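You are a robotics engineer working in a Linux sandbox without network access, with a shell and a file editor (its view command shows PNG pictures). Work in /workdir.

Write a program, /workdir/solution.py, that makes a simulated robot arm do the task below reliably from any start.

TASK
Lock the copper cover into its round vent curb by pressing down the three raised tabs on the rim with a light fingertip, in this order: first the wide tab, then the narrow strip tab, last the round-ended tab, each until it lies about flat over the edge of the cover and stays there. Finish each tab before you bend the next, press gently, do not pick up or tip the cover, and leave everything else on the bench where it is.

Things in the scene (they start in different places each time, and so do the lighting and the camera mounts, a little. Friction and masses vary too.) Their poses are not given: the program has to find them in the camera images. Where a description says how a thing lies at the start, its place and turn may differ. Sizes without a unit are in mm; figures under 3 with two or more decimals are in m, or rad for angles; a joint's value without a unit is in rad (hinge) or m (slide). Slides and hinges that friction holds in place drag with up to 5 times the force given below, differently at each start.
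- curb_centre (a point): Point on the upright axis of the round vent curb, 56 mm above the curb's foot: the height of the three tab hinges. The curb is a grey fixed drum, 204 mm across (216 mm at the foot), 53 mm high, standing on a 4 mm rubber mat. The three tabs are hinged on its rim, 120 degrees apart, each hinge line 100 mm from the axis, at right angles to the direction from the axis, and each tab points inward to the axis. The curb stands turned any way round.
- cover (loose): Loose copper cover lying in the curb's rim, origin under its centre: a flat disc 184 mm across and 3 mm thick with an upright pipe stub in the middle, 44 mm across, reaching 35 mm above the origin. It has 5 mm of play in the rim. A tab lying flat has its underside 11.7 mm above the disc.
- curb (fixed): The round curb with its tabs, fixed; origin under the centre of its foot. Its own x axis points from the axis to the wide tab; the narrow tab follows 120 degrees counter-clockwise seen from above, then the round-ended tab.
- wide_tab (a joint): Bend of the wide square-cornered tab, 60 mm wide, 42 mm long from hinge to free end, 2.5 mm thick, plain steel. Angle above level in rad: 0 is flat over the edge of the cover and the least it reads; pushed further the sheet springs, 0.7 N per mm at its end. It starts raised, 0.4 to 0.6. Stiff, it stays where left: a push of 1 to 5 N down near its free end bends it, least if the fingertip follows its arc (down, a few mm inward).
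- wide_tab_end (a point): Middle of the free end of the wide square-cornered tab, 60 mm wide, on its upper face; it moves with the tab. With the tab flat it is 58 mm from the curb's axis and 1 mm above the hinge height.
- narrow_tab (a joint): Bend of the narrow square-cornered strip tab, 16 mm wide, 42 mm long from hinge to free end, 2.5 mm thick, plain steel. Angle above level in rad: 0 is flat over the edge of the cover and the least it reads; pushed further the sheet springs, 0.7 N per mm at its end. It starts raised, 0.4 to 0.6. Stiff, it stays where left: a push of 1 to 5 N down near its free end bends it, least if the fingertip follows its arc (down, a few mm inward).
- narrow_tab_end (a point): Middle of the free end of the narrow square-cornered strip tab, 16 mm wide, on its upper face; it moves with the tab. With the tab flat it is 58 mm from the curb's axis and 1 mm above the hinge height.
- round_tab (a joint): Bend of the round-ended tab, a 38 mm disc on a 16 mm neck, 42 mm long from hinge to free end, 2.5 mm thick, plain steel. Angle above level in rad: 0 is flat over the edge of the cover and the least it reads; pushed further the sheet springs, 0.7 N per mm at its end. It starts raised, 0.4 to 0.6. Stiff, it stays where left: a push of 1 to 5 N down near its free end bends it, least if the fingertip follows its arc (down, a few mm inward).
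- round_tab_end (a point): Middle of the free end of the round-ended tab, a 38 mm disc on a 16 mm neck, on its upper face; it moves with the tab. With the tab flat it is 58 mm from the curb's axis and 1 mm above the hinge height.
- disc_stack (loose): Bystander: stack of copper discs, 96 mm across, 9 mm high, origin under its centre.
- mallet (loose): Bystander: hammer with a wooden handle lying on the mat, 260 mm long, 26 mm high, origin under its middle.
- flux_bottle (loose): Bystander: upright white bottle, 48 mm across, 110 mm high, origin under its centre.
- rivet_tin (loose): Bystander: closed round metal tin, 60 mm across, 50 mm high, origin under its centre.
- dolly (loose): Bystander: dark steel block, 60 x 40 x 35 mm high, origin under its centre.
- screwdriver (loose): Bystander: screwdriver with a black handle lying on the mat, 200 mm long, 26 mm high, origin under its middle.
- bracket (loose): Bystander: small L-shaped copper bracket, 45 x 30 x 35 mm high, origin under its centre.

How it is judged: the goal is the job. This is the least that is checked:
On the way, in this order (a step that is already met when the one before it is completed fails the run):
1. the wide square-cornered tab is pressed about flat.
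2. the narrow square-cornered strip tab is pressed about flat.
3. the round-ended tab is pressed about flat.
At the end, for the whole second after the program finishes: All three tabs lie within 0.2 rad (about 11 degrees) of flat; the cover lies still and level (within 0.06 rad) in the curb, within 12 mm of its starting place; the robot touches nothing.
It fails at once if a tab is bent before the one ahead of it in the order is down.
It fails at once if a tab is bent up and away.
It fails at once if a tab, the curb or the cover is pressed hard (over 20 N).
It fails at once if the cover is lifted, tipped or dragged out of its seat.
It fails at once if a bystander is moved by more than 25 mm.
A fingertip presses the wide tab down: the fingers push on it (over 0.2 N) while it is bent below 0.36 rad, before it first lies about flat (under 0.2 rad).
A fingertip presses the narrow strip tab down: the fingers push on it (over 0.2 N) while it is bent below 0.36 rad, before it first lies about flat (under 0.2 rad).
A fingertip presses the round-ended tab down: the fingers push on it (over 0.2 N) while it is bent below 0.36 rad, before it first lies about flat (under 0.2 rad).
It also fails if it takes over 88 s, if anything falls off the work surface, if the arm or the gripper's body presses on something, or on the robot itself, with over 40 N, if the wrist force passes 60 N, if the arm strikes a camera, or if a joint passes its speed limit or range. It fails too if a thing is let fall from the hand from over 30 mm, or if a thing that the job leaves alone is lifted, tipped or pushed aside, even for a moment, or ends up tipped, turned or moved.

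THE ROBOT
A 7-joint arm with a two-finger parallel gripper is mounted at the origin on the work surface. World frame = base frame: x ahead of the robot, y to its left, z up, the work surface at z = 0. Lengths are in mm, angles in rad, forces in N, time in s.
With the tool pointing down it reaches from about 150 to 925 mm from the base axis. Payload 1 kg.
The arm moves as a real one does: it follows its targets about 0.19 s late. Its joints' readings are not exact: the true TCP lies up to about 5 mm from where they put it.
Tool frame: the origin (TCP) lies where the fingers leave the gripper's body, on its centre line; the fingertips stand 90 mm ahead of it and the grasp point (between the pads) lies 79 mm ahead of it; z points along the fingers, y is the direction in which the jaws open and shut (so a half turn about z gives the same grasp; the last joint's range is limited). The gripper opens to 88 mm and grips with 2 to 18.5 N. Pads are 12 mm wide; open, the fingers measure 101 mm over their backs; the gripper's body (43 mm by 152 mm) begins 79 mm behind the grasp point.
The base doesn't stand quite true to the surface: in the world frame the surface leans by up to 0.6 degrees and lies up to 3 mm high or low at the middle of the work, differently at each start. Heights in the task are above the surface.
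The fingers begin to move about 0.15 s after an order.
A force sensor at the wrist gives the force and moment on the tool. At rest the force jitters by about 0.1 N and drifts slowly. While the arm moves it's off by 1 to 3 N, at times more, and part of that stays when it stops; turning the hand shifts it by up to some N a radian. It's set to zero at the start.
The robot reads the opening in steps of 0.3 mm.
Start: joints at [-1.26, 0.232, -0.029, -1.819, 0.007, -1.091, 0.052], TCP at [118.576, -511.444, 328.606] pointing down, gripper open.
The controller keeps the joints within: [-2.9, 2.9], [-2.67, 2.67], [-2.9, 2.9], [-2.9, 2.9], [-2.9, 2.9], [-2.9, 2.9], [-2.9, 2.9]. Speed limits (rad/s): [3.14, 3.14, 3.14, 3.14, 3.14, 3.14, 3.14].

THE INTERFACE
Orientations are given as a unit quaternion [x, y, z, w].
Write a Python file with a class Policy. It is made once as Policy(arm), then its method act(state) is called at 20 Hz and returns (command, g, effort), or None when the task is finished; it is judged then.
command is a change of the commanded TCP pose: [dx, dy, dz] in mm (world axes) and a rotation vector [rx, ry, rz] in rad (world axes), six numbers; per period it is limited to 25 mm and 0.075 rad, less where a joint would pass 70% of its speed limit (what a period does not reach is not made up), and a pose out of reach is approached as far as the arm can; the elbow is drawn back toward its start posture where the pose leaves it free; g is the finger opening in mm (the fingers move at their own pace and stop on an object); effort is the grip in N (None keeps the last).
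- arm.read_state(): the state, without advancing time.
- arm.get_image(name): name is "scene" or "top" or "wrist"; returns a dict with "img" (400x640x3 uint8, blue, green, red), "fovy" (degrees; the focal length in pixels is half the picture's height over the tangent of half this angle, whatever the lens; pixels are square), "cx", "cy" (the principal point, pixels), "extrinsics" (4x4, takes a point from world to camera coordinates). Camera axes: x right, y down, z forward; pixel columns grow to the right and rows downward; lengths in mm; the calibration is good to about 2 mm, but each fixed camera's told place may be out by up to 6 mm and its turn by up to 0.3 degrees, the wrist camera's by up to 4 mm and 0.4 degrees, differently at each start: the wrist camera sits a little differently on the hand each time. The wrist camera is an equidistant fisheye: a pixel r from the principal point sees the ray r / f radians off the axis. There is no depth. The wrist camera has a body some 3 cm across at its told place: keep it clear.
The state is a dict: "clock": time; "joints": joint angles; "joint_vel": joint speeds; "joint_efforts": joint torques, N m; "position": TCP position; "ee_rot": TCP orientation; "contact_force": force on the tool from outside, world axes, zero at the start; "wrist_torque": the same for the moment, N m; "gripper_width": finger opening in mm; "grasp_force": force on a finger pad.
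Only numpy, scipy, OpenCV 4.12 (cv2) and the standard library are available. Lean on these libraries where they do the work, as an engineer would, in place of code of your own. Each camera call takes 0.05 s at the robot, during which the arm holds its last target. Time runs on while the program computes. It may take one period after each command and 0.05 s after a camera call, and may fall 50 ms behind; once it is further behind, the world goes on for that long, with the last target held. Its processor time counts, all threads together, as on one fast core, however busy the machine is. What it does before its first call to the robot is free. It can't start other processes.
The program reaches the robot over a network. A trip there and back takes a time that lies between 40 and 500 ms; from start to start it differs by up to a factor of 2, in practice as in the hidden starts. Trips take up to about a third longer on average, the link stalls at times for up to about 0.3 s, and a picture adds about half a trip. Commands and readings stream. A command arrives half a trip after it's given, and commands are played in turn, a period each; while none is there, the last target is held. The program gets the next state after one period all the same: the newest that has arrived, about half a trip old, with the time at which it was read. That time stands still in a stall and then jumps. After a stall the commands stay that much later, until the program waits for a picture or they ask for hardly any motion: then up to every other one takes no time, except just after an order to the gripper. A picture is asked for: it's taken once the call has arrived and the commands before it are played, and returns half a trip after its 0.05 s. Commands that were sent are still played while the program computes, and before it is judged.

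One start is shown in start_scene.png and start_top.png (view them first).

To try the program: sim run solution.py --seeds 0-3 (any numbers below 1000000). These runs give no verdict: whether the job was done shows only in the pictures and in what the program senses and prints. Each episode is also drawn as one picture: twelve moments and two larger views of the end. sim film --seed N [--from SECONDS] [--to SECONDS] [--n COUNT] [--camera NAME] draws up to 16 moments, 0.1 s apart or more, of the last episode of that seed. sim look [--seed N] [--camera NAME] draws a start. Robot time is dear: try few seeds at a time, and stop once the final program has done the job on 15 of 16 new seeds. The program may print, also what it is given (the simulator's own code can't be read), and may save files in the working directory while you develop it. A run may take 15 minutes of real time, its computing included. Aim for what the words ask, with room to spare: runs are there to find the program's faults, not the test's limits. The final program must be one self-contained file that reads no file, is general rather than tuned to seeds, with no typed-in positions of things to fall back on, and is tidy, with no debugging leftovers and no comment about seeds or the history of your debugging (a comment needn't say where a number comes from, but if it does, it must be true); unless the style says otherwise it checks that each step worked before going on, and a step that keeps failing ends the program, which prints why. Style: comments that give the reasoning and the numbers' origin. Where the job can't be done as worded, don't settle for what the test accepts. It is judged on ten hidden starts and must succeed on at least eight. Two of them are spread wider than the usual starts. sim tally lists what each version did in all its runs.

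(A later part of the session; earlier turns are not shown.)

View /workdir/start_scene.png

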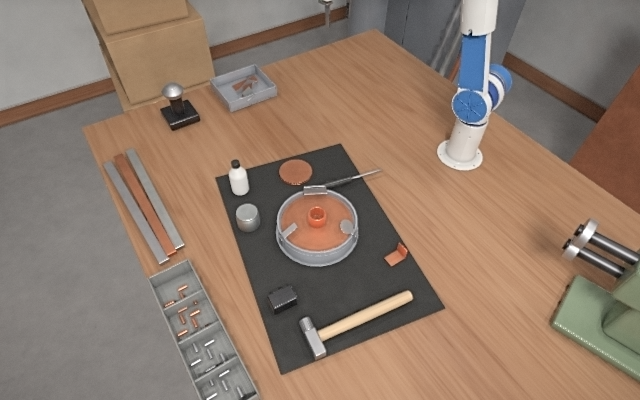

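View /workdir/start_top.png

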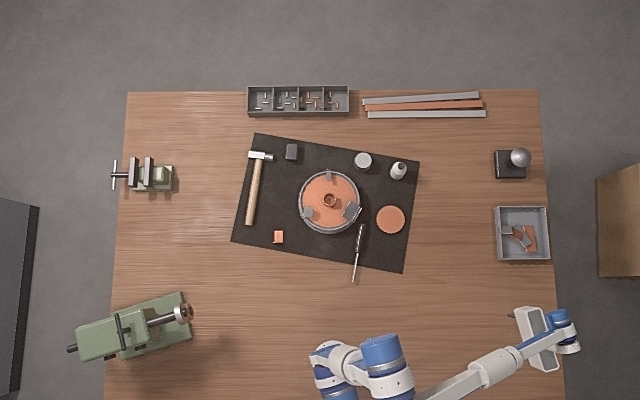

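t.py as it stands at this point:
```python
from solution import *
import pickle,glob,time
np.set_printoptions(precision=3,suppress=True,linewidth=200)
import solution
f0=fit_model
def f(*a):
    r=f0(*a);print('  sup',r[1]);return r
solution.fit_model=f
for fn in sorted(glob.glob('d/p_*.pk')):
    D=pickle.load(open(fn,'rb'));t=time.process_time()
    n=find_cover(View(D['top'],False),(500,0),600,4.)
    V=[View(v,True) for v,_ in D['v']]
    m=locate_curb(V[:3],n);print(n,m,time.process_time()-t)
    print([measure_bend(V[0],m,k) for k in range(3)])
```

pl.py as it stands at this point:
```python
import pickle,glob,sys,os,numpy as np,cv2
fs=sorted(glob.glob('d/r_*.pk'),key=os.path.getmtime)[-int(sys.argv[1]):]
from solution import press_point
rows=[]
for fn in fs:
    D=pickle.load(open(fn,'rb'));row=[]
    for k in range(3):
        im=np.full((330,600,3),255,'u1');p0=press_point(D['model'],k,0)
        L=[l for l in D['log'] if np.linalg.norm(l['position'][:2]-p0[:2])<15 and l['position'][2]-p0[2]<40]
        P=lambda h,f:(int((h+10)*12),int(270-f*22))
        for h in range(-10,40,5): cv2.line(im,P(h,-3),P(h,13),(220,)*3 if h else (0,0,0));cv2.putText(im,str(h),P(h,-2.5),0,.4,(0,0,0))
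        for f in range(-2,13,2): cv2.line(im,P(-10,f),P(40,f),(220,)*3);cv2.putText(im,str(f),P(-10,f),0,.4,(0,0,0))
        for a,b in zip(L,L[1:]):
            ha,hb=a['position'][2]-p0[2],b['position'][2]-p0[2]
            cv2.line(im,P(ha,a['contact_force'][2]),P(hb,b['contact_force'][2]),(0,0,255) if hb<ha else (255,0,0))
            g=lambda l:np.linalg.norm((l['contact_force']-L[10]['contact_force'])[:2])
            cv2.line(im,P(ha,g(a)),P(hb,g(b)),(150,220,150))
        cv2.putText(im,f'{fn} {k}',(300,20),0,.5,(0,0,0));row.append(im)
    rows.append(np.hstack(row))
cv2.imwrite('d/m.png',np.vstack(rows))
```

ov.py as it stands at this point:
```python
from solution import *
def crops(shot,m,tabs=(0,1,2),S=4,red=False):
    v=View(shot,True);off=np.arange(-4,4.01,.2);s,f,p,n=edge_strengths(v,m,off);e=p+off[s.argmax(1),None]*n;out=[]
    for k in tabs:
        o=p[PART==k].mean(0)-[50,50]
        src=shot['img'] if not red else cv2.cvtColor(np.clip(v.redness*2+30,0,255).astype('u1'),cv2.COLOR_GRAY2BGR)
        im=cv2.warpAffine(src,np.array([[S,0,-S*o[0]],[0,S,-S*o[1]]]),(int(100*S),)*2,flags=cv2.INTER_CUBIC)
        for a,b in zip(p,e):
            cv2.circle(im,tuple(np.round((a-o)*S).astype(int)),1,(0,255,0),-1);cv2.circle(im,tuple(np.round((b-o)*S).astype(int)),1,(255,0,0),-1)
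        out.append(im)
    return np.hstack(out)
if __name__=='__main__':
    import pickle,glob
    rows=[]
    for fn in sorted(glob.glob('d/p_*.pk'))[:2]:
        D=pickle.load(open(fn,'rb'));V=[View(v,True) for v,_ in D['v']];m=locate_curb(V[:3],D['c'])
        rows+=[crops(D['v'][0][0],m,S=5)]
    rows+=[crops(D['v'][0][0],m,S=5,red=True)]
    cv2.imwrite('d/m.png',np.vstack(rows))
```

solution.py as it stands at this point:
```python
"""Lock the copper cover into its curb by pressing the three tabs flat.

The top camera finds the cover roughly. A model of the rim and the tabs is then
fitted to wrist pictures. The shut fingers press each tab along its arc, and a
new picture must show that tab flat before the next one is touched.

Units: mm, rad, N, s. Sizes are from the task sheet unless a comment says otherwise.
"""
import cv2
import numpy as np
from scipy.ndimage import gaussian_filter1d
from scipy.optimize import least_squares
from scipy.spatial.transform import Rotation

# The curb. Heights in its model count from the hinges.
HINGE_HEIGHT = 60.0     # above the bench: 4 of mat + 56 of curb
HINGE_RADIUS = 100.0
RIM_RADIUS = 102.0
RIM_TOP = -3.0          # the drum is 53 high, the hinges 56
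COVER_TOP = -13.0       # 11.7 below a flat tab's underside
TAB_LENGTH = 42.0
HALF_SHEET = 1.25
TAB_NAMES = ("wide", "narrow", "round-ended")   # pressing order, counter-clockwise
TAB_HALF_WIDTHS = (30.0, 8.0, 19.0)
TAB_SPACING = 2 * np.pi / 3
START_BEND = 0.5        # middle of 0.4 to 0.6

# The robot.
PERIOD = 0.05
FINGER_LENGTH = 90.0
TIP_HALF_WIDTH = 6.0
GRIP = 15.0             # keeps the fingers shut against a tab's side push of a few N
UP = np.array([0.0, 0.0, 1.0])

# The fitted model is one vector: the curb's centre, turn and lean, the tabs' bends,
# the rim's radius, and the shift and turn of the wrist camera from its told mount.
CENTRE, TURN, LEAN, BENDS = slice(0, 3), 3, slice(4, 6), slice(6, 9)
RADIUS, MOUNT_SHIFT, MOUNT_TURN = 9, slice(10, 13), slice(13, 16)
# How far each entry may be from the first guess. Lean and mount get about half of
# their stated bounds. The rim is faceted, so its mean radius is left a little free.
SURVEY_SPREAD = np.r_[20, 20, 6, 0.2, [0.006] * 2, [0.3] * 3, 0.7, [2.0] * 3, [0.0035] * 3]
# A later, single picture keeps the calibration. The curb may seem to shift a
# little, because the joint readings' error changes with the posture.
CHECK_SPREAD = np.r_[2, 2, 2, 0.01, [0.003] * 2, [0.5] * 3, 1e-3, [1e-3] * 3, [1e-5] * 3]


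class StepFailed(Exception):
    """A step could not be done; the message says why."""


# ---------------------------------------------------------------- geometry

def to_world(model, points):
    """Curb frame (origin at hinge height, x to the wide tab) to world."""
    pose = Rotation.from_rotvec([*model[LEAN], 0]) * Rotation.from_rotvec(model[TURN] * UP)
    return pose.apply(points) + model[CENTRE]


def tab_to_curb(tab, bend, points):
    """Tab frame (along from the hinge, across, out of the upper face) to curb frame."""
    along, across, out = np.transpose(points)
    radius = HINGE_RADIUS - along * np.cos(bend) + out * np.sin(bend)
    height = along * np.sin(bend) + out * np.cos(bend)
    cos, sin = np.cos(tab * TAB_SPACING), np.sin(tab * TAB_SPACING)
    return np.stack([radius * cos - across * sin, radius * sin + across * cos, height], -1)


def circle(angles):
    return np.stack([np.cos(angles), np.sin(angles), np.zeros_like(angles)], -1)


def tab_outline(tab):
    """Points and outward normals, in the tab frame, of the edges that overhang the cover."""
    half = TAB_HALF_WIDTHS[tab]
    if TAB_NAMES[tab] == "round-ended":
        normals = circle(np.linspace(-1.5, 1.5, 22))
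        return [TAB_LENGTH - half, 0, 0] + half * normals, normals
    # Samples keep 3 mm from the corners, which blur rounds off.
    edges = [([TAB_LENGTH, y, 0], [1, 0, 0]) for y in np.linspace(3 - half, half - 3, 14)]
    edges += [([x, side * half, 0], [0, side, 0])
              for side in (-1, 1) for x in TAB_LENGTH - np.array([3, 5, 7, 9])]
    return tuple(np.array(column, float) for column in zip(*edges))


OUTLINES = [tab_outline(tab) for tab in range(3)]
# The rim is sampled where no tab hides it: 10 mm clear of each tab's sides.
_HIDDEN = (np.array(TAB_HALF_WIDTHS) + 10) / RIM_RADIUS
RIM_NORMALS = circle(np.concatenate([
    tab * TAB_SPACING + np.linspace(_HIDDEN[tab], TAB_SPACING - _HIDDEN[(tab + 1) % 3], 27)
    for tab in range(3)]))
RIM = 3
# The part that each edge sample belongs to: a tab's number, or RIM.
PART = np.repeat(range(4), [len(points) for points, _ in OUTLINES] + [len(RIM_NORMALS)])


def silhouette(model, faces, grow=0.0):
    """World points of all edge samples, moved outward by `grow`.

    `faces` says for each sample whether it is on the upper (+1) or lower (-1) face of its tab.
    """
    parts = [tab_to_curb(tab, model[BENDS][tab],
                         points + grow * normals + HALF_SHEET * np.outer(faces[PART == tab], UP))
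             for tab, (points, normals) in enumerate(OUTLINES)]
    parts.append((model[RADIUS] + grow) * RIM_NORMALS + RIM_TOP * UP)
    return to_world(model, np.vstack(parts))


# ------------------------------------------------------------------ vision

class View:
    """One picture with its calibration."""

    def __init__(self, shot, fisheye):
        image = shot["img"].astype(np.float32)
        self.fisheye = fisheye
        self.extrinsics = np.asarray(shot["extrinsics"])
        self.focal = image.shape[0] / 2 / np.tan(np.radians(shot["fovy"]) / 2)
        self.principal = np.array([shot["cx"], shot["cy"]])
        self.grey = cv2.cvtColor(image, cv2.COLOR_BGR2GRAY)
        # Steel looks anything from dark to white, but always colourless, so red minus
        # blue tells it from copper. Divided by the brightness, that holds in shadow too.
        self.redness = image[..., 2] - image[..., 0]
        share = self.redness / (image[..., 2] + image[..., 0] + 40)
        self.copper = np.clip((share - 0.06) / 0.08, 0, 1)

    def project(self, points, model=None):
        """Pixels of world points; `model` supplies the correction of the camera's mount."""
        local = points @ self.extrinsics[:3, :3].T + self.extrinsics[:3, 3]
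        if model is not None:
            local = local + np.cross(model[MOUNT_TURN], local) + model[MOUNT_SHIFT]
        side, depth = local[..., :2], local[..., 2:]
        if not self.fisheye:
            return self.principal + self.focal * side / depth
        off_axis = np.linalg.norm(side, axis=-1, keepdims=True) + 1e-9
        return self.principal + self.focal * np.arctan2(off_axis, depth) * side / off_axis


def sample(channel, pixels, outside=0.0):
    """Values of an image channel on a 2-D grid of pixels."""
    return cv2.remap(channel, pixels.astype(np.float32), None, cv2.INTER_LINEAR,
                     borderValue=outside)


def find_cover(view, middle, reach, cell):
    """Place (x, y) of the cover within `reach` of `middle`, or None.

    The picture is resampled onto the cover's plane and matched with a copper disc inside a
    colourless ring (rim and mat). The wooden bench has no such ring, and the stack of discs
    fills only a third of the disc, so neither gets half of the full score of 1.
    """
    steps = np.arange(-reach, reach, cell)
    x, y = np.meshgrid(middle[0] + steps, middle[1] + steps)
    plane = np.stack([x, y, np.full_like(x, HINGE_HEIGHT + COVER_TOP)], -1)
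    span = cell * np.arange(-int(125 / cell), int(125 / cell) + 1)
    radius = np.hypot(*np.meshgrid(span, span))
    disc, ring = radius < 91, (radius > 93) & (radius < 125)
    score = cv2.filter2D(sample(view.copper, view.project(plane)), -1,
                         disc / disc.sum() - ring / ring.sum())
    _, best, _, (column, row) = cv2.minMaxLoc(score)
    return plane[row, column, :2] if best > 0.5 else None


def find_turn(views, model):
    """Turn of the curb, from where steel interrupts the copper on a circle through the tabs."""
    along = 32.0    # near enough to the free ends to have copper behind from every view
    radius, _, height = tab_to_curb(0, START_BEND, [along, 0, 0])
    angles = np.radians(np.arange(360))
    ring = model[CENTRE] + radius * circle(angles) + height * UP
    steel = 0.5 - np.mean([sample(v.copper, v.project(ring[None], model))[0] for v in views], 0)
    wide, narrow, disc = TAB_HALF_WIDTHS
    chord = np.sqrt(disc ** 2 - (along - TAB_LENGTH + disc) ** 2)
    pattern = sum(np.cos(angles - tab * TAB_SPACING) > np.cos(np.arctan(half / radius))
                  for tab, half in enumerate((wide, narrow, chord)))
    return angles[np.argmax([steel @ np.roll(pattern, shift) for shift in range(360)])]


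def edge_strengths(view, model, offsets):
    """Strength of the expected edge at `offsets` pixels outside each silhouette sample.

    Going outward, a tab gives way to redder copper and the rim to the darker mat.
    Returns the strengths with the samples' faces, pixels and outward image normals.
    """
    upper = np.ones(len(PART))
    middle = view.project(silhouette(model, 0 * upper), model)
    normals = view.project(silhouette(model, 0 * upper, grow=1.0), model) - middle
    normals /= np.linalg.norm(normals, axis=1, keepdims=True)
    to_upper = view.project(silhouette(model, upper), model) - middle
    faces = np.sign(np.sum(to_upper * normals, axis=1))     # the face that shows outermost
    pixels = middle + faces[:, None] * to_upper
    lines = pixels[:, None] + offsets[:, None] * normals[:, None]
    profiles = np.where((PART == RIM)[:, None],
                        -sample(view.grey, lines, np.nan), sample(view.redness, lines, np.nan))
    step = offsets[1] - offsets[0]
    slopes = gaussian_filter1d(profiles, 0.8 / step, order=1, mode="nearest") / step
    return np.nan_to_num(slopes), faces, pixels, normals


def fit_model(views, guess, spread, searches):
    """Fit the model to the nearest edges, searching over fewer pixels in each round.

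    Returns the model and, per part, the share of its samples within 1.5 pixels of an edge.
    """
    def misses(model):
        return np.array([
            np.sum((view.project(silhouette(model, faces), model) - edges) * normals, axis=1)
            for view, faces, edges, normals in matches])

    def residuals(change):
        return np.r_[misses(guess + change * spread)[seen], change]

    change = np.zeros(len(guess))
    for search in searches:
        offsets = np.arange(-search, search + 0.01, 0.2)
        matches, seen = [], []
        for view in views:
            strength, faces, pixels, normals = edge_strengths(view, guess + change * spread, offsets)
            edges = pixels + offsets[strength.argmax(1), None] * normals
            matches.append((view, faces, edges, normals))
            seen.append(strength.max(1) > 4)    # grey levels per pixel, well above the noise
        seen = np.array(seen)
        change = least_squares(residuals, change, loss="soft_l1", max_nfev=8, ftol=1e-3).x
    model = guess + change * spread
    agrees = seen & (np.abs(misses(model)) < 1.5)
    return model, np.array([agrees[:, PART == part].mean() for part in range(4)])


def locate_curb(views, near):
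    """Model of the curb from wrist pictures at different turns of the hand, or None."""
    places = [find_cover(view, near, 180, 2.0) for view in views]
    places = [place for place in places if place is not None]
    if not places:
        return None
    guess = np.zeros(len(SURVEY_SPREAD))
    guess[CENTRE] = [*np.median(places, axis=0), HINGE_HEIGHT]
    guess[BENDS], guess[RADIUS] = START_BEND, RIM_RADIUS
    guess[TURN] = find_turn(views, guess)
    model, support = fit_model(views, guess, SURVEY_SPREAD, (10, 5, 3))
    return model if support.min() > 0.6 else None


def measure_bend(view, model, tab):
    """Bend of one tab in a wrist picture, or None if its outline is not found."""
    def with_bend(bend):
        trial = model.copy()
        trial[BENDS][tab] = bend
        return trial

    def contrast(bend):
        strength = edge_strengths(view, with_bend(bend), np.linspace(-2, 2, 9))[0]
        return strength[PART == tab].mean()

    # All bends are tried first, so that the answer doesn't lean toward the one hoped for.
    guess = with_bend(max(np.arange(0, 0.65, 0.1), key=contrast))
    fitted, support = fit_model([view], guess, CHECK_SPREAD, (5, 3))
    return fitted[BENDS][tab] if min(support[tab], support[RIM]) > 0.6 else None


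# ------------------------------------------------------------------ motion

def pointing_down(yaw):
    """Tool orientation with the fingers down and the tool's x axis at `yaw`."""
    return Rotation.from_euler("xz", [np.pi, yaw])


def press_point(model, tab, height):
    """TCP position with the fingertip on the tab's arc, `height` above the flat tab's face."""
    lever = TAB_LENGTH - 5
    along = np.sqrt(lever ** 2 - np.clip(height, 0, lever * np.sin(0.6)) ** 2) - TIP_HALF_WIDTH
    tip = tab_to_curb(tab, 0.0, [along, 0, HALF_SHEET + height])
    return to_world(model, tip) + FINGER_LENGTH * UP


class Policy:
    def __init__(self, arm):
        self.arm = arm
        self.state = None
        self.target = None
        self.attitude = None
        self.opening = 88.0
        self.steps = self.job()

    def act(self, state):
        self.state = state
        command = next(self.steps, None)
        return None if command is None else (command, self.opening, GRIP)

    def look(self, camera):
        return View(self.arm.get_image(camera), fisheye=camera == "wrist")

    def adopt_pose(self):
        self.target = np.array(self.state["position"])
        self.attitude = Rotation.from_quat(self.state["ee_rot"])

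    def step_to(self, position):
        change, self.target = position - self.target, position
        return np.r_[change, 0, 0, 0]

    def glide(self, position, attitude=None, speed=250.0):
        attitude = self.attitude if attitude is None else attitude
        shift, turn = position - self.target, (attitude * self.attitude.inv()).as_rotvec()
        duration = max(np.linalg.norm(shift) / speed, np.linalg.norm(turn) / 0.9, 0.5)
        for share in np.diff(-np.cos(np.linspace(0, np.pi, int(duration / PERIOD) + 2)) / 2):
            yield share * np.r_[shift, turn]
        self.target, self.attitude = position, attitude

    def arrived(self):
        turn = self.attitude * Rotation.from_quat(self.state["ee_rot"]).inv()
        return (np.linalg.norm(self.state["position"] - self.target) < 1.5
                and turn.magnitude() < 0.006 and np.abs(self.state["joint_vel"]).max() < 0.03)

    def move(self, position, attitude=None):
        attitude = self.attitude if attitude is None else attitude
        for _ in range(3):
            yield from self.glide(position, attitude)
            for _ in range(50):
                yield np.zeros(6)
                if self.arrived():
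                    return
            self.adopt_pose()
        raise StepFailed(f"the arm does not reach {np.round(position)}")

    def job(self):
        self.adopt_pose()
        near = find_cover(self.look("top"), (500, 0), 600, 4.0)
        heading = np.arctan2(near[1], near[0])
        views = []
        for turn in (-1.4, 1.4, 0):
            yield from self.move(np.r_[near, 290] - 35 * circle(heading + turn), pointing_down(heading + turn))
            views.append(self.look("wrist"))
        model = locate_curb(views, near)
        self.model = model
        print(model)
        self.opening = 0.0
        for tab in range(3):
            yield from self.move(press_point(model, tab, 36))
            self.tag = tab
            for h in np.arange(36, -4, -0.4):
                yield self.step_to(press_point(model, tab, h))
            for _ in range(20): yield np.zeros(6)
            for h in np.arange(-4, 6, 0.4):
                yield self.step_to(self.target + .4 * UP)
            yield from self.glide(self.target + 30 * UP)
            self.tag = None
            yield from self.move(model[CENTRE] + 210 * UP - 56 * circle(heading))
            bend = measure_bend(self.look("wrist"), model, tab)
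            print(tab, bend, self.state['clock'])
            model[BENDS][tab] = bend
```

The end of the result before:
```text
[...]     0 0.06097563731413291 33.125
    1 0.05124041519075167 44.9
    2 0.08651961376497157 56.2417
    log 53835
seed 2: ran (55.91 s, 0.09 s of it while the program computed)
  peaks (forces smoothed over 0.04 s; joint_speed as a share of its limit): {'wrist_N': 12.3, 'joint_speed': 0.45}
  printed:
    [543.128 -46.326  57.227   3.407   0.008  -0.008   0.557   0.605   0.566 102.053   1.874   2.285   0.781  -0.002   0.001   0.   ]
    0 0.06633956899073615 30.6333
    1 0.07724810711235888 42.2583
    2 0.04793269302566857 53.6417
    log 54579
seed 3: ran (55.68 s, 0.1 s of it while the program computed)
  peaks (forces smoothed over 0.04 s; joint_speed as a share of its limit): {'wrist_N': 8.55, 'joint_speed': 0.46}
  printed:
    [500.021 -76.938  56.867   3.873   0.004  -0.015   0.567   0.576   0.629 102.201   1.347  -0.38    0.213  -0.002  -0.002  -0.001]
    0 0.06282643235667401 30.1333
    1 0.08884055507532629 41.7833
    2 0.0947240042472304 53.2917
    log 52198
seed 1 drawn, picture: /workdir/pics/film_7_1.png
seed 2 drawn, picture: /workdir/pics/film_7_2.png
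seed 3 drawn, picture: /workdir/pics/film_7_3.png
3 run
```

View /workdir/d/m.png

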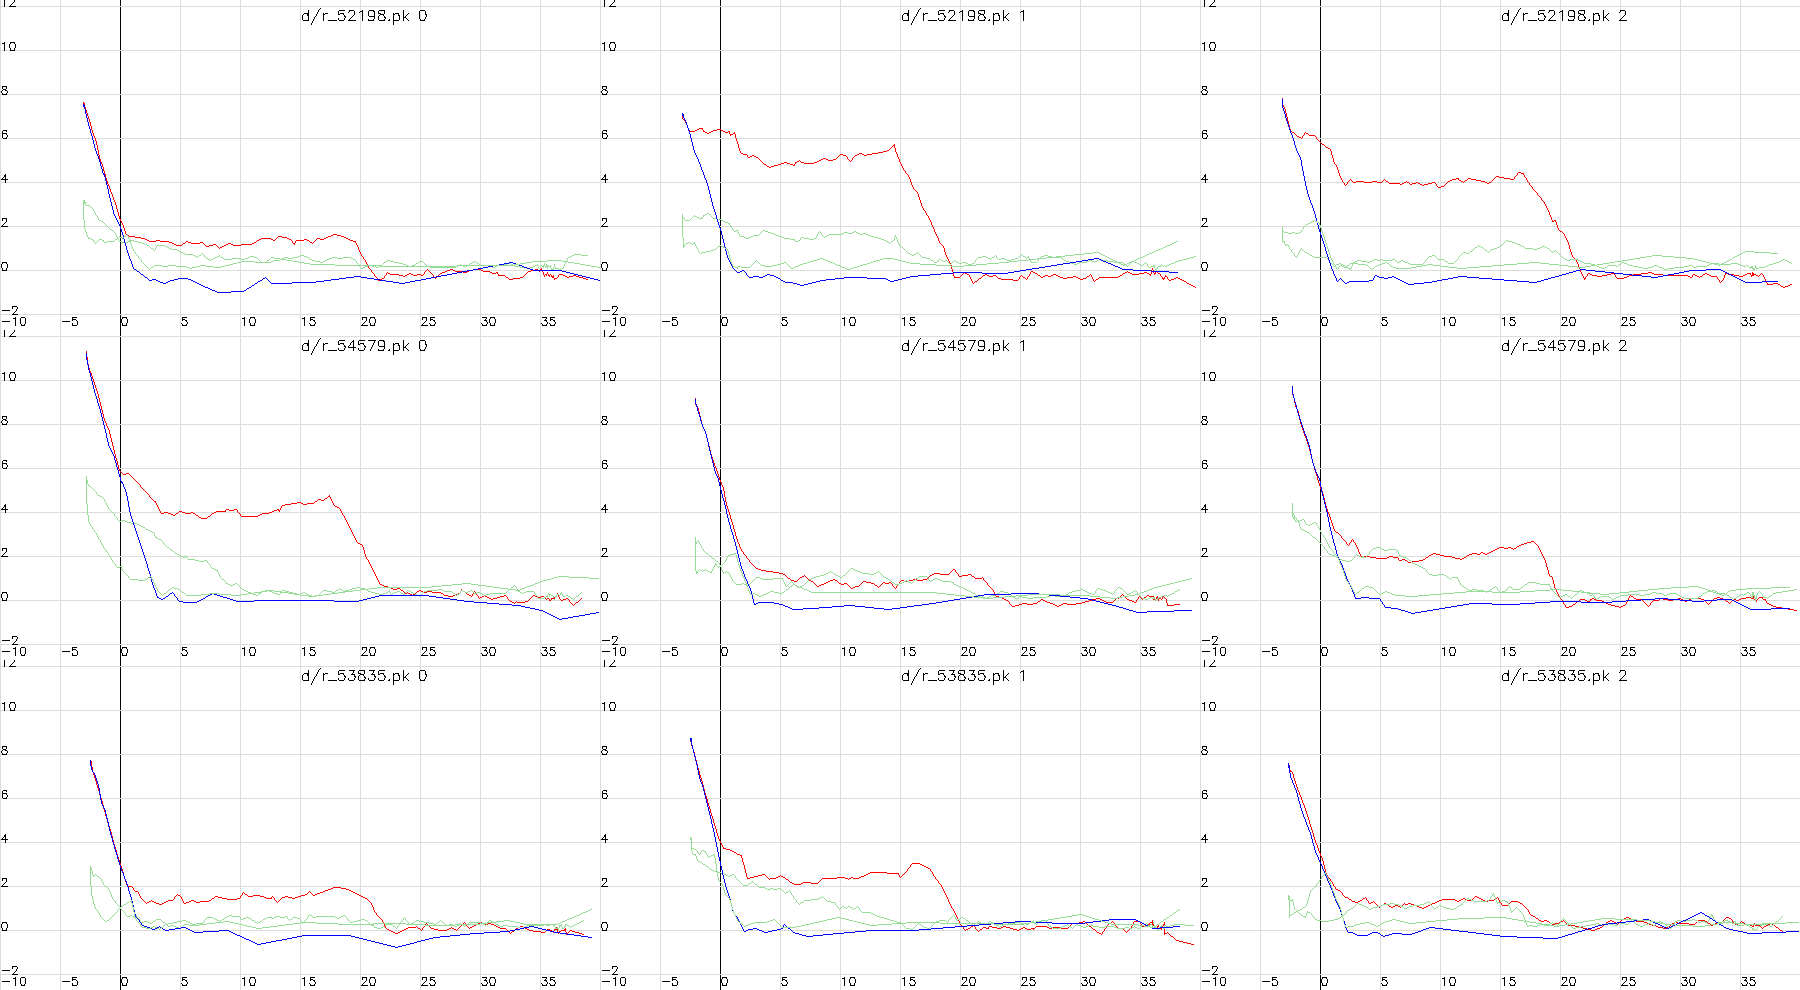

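```bash
cd /workdir; python3 - <<'E'
s=open('solution.py').read()
s=s.replace('''The top camera finds the cover roughly. A model of the rim and the tabs is then
fitted to wrist pictures. The shut fingers press each tab along its arc, and a
new picture must show that tab flat before the next one is touched.
''','''The fixed cameras find the cover roughly. A model of the rim and the tabs is then
fitted to wrist pictures. The shut fingers follow each tab's arc until the force
shows that it has bottomed out, and a new picture checks it before the next tab.
''')
s=s.replace('''UP = np.array([0.0, 0.0, 1.0])
''','''UP = np.array([0.0, 0.0, 1.0])

# The press. Heights are the fingertip's, above the upper face of the flat tab.
HOVER = 34.0            # a raised tab's end is at most 42 sin(0.6) = 24 high
CREEP_FROM = 4.0        # the wrist camera's height on the hand may be out by this much
DEEPEST = -9.0          # leaves room for the sheet to flex, and is 5 above the cover
BEND_SPEED = 10.0
CREEP_SPEED = 2.0       # link and arm react up to 1 s late: 2 mm, or about 3 N, of overshoot
MAX_PUSH = 9.0          # a tab yields to 5 N at most; 20 N is too hard
FLAT = 0.12             # the 0.2 allowed, less a margin for the error of the picture
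ATTEMPTS = 3
''').replace("FINGER_LENGTH = 90.0\n","REACH = 925.0\nFINGER_LENGTH = 90.0\n")
a=s.index('def find_cover');b=s.index('def find_turn')
s=s[:a]+'''def find_cover(views, middle, reach, cell):
    """Place (x, y) of the cover within `reach` of `middle`, or None.

    The pictures are resampled onto the cover's plane and matched with a copper disc inside a
    colourless ring (rim and mat), for a score of up to 1. The wooden bench has no such ring,
    and the stack of discs fills less than a third of the disc.
    """
    steps = np.arange(-reach, reach, cell)
    x, y = np.meshgrid(middle[0] + steps, middle[1] + steps)
    plane = np.stack([x, y, np.full_like(x, HINGE_HEIGHT + COVER_TOP)], -1)
    # What lies outside a picture counts as unknown, halfway between the two.
    copper = np.mean([sample(view.copper, view.project(plane), 0.5) for view in views], 0)
    span = cell * np.arange(-int(125 / cell), int(125 / cell) + 1)
    radius = np.hypot(*np.meshgrid(span, span))
    disc, ring = radius < COVER_RADIUS, (radius > COVER_RADIUS) & (radius < 125)
    score = cv2.filter2D(copper, -1, disc / disc.sum() - ring / ring.sum())
    _, best, _, (column, row) = cv2.minMaxLoc(score)
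    return plane[row, column, :2] if best > 0.5 else None


'''+s[b:]
s=s.replace("COVER_TOP = -13.0","COVER_RADIUS = 92.0\nCOVER_TOP = -13.0")
s=s.replace('''    places = [find_cover(view, near, 180, 2.0) for view in views]
    places = [place for place in places if place is not None]
    if not places:
''','''    place = find_cover(views, near, 180, 2.0)
    if place is None:
''').replace("*np.median(places, axis=0)","*place")
s=s[:s.index('def press_point')]+'''def press_point(model, tab, height):
    """TCP position with the fingertip on the tab's arc, `height` above the flat tab's face.

    A raised tab meets the fingertip's inner edge. That edge is kept at the free end, where
    the push is least; the rest of the tip is over the tab, so it can't slip off.
    """
    lever = TAB_LENGTH - 1
    along = np.sqrt(lever ** 2 - np.clip(height, 0, lever * np.sin(0.6)) ** 2) - TIP_HALF_WIDTH
    tip = tab_to_curb(tab, 0.0, [along, 0, HALF_SHEET + height])
    return to_world(model, tip) + FINGER_LENGTH * UP


def press_yaw(model, tab):
    """Yaw that lines the jaws up with the tab, and so the picture's long side too.

    Of the two such yaws, the one facing away from the base keeps the last joint mid-range.
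    """
    heading = np.arctan2(model[CENTRE][1], model[CENTRE][0])
    return heading + (model[TURN] + tab * TAB_SPACING - heading) % np.pi - np.pi / 2


class Policy:
    """The job is written as generators that yield one motion command per period."""

    def __init__(self, arm):
        self.arm = arm
        self.state = None
        self.target = None      # commanded TCP position
        self.attitude = None    # commanded TCP orientation
        self.opening = 88.0
        self.model = None
        self.steps = self.job()

    def act(self, state):
        self.state = state
        try:
            command = next(self.steps, None)
        except StepFailed as reason:
            print(f"Stopped: {reason}")
            return None
        return None if command is None else (command, self.opening, GRIP)

    def job(self):
        self.adopt_pose()
        yield from self.survey()
        for tab in range(3):
            yield from self.flatten(tab)
        print("Done: all three tabs are down and the hand is clear.")

    def survey(self):
        """Find the curb, with the fingers open so that they hide none of it.

        The camera's mount error (up to 4 mm, a quarter of the narrow tab) turns with the
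        hand and the curb doesn't, so pictures at three yaws tell the two apart.
        """
        turns = [-1.4, 0.0, 1.4]
        for attempt in range(ATTEMPTS):
            near = find_cover([self.look("top"), self.look("scene")], (0, 0), REACH, 5.0)
            if near is None:
                reason = "the fixed cameras don't show the cover"
                continue
            # From this height the whole rim is in the picture. A new attempt goes
            # higher, which also moves any glare.
            above = np.r_[near, 290 + 30 * attempt]
            views = []
            for yaw in np.arctan2(near[1], near[0]) + np.array(turns):
                yield from self.move(above - 35 * circle(yaw), pointing_down(yaw))
                views.append(self.look("wrist"))
            self.model = locate_curb(views, near)
            if self.model is not None:
                return
            reason = "the rim and tabs can't be made out in the wrist pictures"
            turns.reverse()
        raise StepFailed(reason)

    def flatten(self, tab):
        """Press one tab and check it, again if need be."""
        name, yaw = TAB_NAMES[tab], press_yaw(self.model, tab)
        self.opening = 0.0
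        for attempt in range(ATTEMPTS):
            yield from self.move(press_point(self.model, tab, HOVER), pointing_down(yaw))
            if not (yield from self.wait_for(lambda: self.state["gripper_width"] < 2)):
                raise StepFailed("the fingers don't shut")
            bottomed = yield from self.press(tab, firmly=attempt > 0)
            bend = yield from self.inspect(tab, yaw)
            print(f"{name} tab: end stop {'felt' if bottomed else 'not felt'}, "
                  + ("outline not seen" if bend is None else f"seen at {bend:.2f} rad"))
            if bend is not None:
                self.model[BENDS][tab] = bend
            # The picture decides; where glare hides the outline, the feel has to.
            flat = bottomed if bend is None else bend < FLAT
            if flat:
                return
        raise StepFailed(f"the {name} tab is not flat after {ATTEMPTS} presses")

    def press(self, tab, firmly):
        """Bend a tab from the hover and lift off. Returns whether it was felt to bottom out.

        The force is steady while the tab yields. As the sheet passes level, the contact moves
        to the fingertip's outer edge and the shorter lever (29 for 41) takes about 1.5 times
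        the force. A rise clearly beyond that is the flat tab springing. A tab that is nearly
        down already shows no steady force, so a repeat goes `firmly`, to the full push.
        """
        height, rest, yielding = HOVER, [], []
        for _ in range(5):      # the sensor's zero shifts with every move
            yield np.zeros(6)
            rest.append(self.state["contact_force"][2])

        def push():
            return self.state["contact_force"][2] - np.mean(rest)

        while height > CREEP_FROM and push() < MAX_PUSH:
            height -= BEND_SPEED * PERIOD
            yield self.step_to(press_point(self.model, tab, height))
            yielding.append(push())

        level = press_point(self.model, tab, 0)[2]
        while True:
            # Readings lag the commands, so they are sorted by the height they were read at.
            reached = self.state["position"][2] - level
            if reached > CREEP_FROM + 2:
                yielding.append(push())
            drag = np.median(yielding[-12:])
            stop = MAX_PUSH if firmly else np.clip(1.5 * drag + 1.5, 3.0, MAX_PUSH)
            sprung = push() > stop and reached < CREEP_FROM
            if sprung or push() > MAX_PUSH or height <= DEEPEST:
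                break
            height -= CREEP_SPEED * PERIOD
            yield self.step_to(press_point(self.model, tab, height))

        yield from self.glide(self.target + (HOVER - height) * UP, self.attitude)
        return sprung and drag > 0.4    # a fingertip that missed the tab meets no drag

    def inspect(self, tab, yaw):
        """Measure a tab's bend from across the curb: the slant shows the height of its end."""
        outward = circle(self.model[TURN] + tab * TAB_SPACING)
        # The camera sits 76 along the tool's x. Standing 52 back puts the curb between
        # the picture's upper edge and the shut fingers.
        spot = self.model[CENTRE] + 200 * UP - 80 * outward - 52 * circle(yaw)
        yield from self.move(spot, self.attitude)
        return measure_bend(self.look("wrist"), self.model, tab)

    def look(self, camera):
        return View(self.arm.get_image(camera), fisheye=camera == "wrist")

    def move(self, position, attitude):
        """Go to a pose and wait until the readings show the arm at rest there."""
        for _ in range(ATTEMPTS):
            yield from self.glide(position, attitude)
            if (yield from self.wait_for(self.arrived)):
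                return
            self.adopt_pose()   # the controller drops whatever it had to limit
        raise StepFailed(f"the arm doesn't reach {np.round(position)}")

    def glide(self, position, attitude):
        """Command a straight move with a smooth start and end.

        The mean speeds keep the peaks (pi/2 times as high) within the limits per period.
        """
        shift, turn = position - self.target, (attitude * self.attitude.inv()).as_rotvec()
        duration = max(np.linalg.norm(shift) / 250, np.linalg.norm(turn) / 0.9, 0.6)
        for share in np.diff(-np.cos(np.linspace(0, np.pi, int(duration / PERIOD) + 2)) / 2):
            yield share * np.r_[shift, turn]
        self.target, self.attitude = position, attitude

    def step_to(self, position):
        change, self.target = position - self.target, position
        return np.r_[change, 0, 0, 0]

    def wait_for(self, condition):
        """Hold still until `condition()`, for up to 2.5 s: twice the worst lag with a stall."""
        for _ in range(int(2.5 / PERIOD)):
            if condition():
                return True
            yield np.zeros(6)
        return False

    def arrived(self):
        turn = self.attitude * Rotation.from_quat(self.state["ee_rot"]).inv()
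        return (np.linalg.norm(self.state["position"] - self.target) < 1.5
                and turn.magnitude() < 0.006 and np.abs(self.state["joint_vel"]).max() < 0.03)

    def adopt_pose(self):
        self.target = np.array(self.state["position"])
        self.attitude = Rotation.from_quat(self.state["ee_rot"])
'''
open('solution.py','w').write(s)
E
cat > t.py <<'E'
from solution import *
import pickle,glob
m0=cv2.minMaxLoc
def mm(s):
    r=m0(s);t=s.copy();cv2.circle(t,r[3],25,0,-1);print('  score %.2f second %.2f'%(r[1],t.max()),end=' ');return r
cv2.minMaxLoc=mm
for fn in sorted(glob.glob('d/[ps]_*.pk')):
    D=pickle.load(open(fn,'rb'))
    print(find_cover([View(D[n],False) for n in('top','scene')],(0,0),REACH,5.))
E
python3 t.py && cat solution.py wrap.py > dbg.py && sim run dbg.py --seeds 3-5; python3 pl.py 3
```

View /workdir/d/m.png

```text
  score 0.86 second 0.36 [500. -75.]
  score 0.82 second 0.36 [545. -40.]
  score 0.83 second 0.39 [560. 175.]
  score 0.79 second 0.40 [ 515. -165.]
seed 3: ran (67.64 s, 0.08 s of it while the program computed)
  peaks (forces smoothed over 0.04 s; joint_speed as a share of its limit): {'wrist_N': 10.03, 'joint_speed': 0.46}
  printed:
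    wide tab: end stop felt, seen at 0.06 rad
    narrow tab: end stop felt, seen at 0.08 rad
    round-ended tab: end stop felt, seen at 0.08 rad
    Done: all three tabs are down and the hand is clear.
    log 52198
seed 4: ran (58.6 s, 0.1 s of it while the program computed)
  peaks (forces smoothed over 0.04 s; joint_speed as a share of its limit): {'wrist_N': 8.19, 'joint_speed': 0.45}
  printed:
    wide tab: end stop felt, seen at 0.05 rad
    narrow tab: end stop felt, seen at 0.05 rad
    round-ended tab: end stop felt, seen at 0.08 rad
    Done: all three tabs are down and the hand is clear.
    log 54209
seed 5: ran (59.0 s, 0.1 s of it while the program computed)
  peaks (forces smoothed over 0.04 s; joint_speed as a share of its limit): {'wrist_N': 9.22, 'joint_speed': 0.43}
  printed:
    wide tab: end stop felt, seen at 0.08 rad
    narrow tab: end stop felt, seen at 0.07 rad
    round-ended tab: end stop felt, seen at 0.09 rad
    Done: all three tabs are down and the hand is clear.
    log 53205
seed 3 drawn, picture: /workdir/pics/film_10_3.png
seed 4 drawn, picture: /workdir/pics/film_10_4.png
seed 5 drawn, picture: /workdir/pics/film_10_5.png
3 run
```

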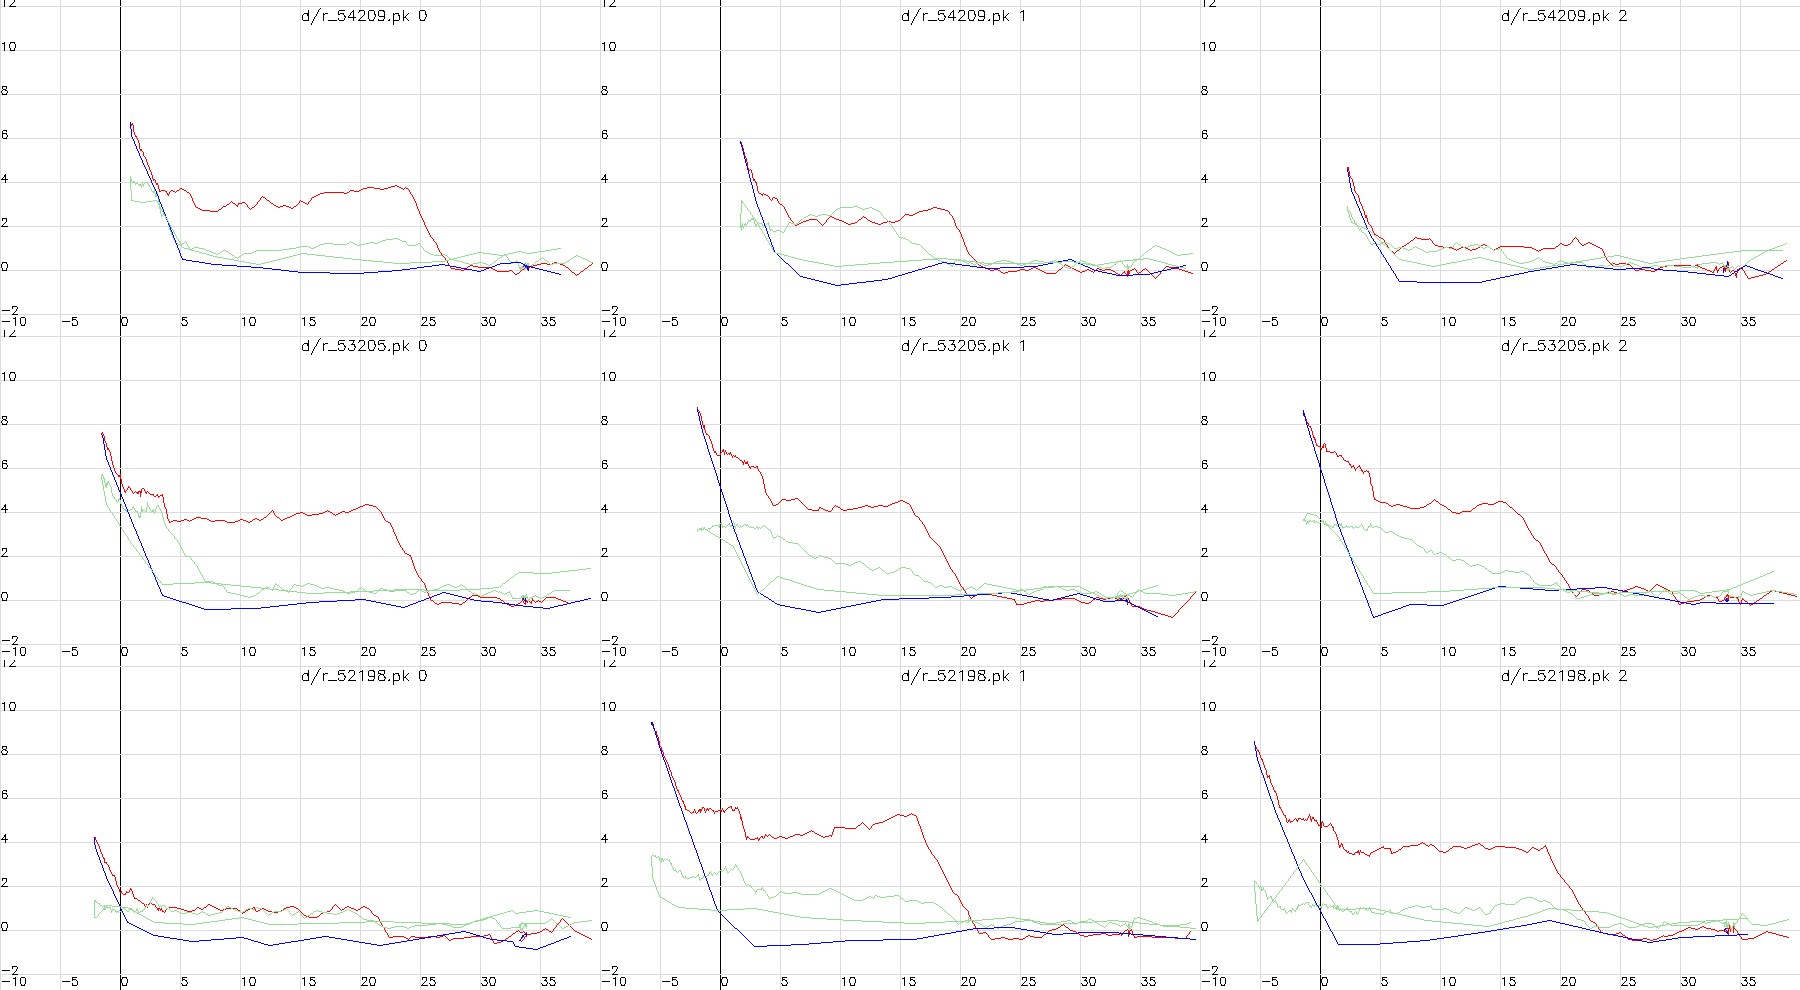

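```bash
cd /workdir; cat > t.py <<'E'
from solution import *
import solution,pickle,glob
from ov import crops
np.set_printoptions(precision=3,suppress=True,linewidth=200)
f0=fit_model;S=[];C=[];l0=least_squares
def f(*a):
    r=f0(*a);S.append(r[1]);return r
def l(*a,**k):
    r=l0(*a,**k);C.append(r.cost);return r
solution.fit_model=f;solution.least_squares=l
for top in (-3,-5,-7,-6):
  solution.RIM_TOP=top;print(top);rows=[]
  for fn in sorted(glob.glob('d/r_*.pk')):
    D=pickle.load(open(fn,'rb'));W=[v for n,v,_ in D['shots'] if n=='wrist'];V=[View(v,True) for v in W];S.clear()
    m=locate_curb(V[:3],D['model'][:2]);b0=m[BENDS].copy();c=C[-1]
    for k in range(3): m[BENDS][k]=measure_bend(V[3+k],m,k)
    print(fn,'z %.1f cost %.0f'%(m[2],c),b0,m[BENDS],S[0],np.array([S[k+1][[k,3]] for k in range(3)]).ravel())
    rows.append(np.hstack([crops(W[3+k],m,(k,)) for k in range(3)]))
cv2.imwrite('d/m.png',np.vstack(rows[:2]))
for fn in sorted(glob.glob('d/r_*.pk')):
    D=pickle.load(open(fn,'rb'));L=D['log'];print([ (round(L[max(i-1,0)]['clock'],1),round(L[min(i+1,len(L)-1)]['clock'],1)) for _,_,i in D['shots']])
E
python3 t.py
```

View /workdir/d/m.png

View /workdir/pics/film_10_5.png

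```text
-3
d/r_52198.pk z 56.7 cost 23 [0.571 0.575 0.638] [0.064 0.077 0.079] [0.97 1.   1.   1.  ] [1.    0.852 1.    0.889 1.    0.975]
d/r_53205.pk z 57.8 cost 32 [0.607 0.489 0.542] [0.077 0.066 0.095] [0.803 1.    0.955 1.   ] [1.    0.938 1.    0.827 1.    1.   ]
d/r_53835.pk z 58.8 cost 14 [0.599 0.555 0.524] [0.061 0.05  0.087] [0.97 1.   1.   1.  ] [1. 1. 1. 1. 1. 1.]
d/r_54209.pk z 57.9 cost 23 [0.61  0.475 0.561] [0.053 0.056 0.085] [0.97  1.    0.985 1.   ] [1.    1.    1.    0.877 1.    1.   ]
d/r_54579.pk z 57.2 cost 18 [0.557 0.604 0.567] [0.065 0.074 0.047] [0.848 1.    0.985 1.   ] [1. 1. 1. 1. 1. 1.]
-5
d/r_52198.pk z 57.7 cost 23 [0.56  0.567 0.629] [0.034 0.045 0.042] [0.955 1.    0.985 1.   ] [1.    0.852 1.    0.901 1.    0.975]
d/r_53205.pk z 59.3 cost 33 [0.594 0.475 0.53 ] [0.045 0.031 0.054] [0.803 1.    0.955 1.   ] [1.    0.951 1.    0.84  1.    1.   ]
d/r_53835.pk z 59.9 cost 16 [0.588 0.547 0.511] [0.032 0.017 0.056] [0.955 1.    1.    1.   ] [1. 1. 1. 1. 1. 1.]
d/r_54209.pk z 58.8 cost 24 [0.601 0.467 0.553] [0.024 0.024 0.051] [0.97  1.    0.985 1.   ] [1.    1.    1.    0.877 1.    1.   ]
d/r_54579.pk z 58.4 cost 18 [0.544 0.595 0.557] [0.037 0.045 0.012] [0.833 1.    0.985 1.   ] [1. 1. 1. 1. 1. 1.]
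-7
d/r_52198.pk z 58.4 cost 26 [0.553 0.561 0.622] [0.01  0.016 0.007] [0.955 1.    0.985 1.   ] [1.    0.84  1.    0.926 1.    0.975]
d/r_53205.pk z 60.5 cost 33 [0.584 0.464 0.519] [ 0.014 -0.004  0.01 ] [0.788 1.    0.955 1.   ] [1.    0.988 1.    0.864 1.    1.   ]
d/r_53835.pk z 60.6 cost 18 [0.579 0.54  0.503] [ 0.009 -0.008  0.034] [0.955 1.    1.    1.   ] [1. 1. 1. 1. 1. 1.]
d/r_54209.pk z 59.4 cost 27 [0.595 0.462 0.546] [-0.007 -0.002  0.015] [0.97  1.    0.985 1.   ] [1.    1.    1.    0.914 1.    1.   ]
d/r_54579.pk z 59.4 cost 20 [0.532 0.585 0.547] [ 0.002  0.014 -0.023] [0.833 1.    0.985 1.   ] [1. 1. 1. 1. 1. 1.]
-6
d/r_52198.pk z 58.0 cost 24 [0.558 0.564 0.626] [0.024 0.031 0.025] [0.955 1.    0.985 1.   ] [1.    0.827 1.    0.901 1.    0.975]
d/r_53205.pk z 60.0 cost 33 [0.588 0.469 0.524] [0.03  0.015 0.03 ] [0.803 1.    0.955 1.   ] [1.    0.963 1.    0.877 1.    1.   ]
d/r_53835.pk z 60.2 cost 17 [0.584 0.544 0.508] [0.021 0.006 0.047] [0.955 1.    1.    1.   ] [1. 1. 1. 1. 1. 1.]
d/r_54209.pk z 59.3 cost 25 [0.597 0.463 0.548] [0.007 0.01  0.033] [0.97  1.    0.985 1.   ] [1.    1.    1.    0.877 1.    1.   ]
d/r_54579.pk z 58.9 cost 19 [0.537 0.589 0.552] [ 0.021  0.028 -0.005] [0.833 1.    0.985 1.   ] [1. 1. 1. 1. 1. 1.]
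[(0.0, 1.2), (0.0, 1.2), (8.3, 9.2), (13.0, 13.9), (17.7, 18.9), (33.4, 34.3), (51.3, 52.2), (65.2, 65.3)]
[(0.0, 1.0), (0.0, 1.0), (9.3, 10.1), (14.6, 15.3), (19.9, 20.6), (30.6, 31.2), (44.3, 45.0), (57.0, 57.1)]
[(0.0, 0.5), (8.8, 9.8), (16.7, 17.6), (21.4, 22.3), (33.0, 34.0), (44.8, 45.7), (56.1, 56.2)]
[(0.0, 1.0), (0.0, 1.0), (7.9, 8.6), (13.2, 13.9), (18.6, 19.4), (32.6, 33.2), (46.3, 46.9), (56.3, 56.5)]
[(0.0, 0.5), (7.2, 8.1), (14.8, 15.7), (19.2, 20.1), (30.6, 31.6), (42.2, 43.0), (53.6, 53.6)]
```

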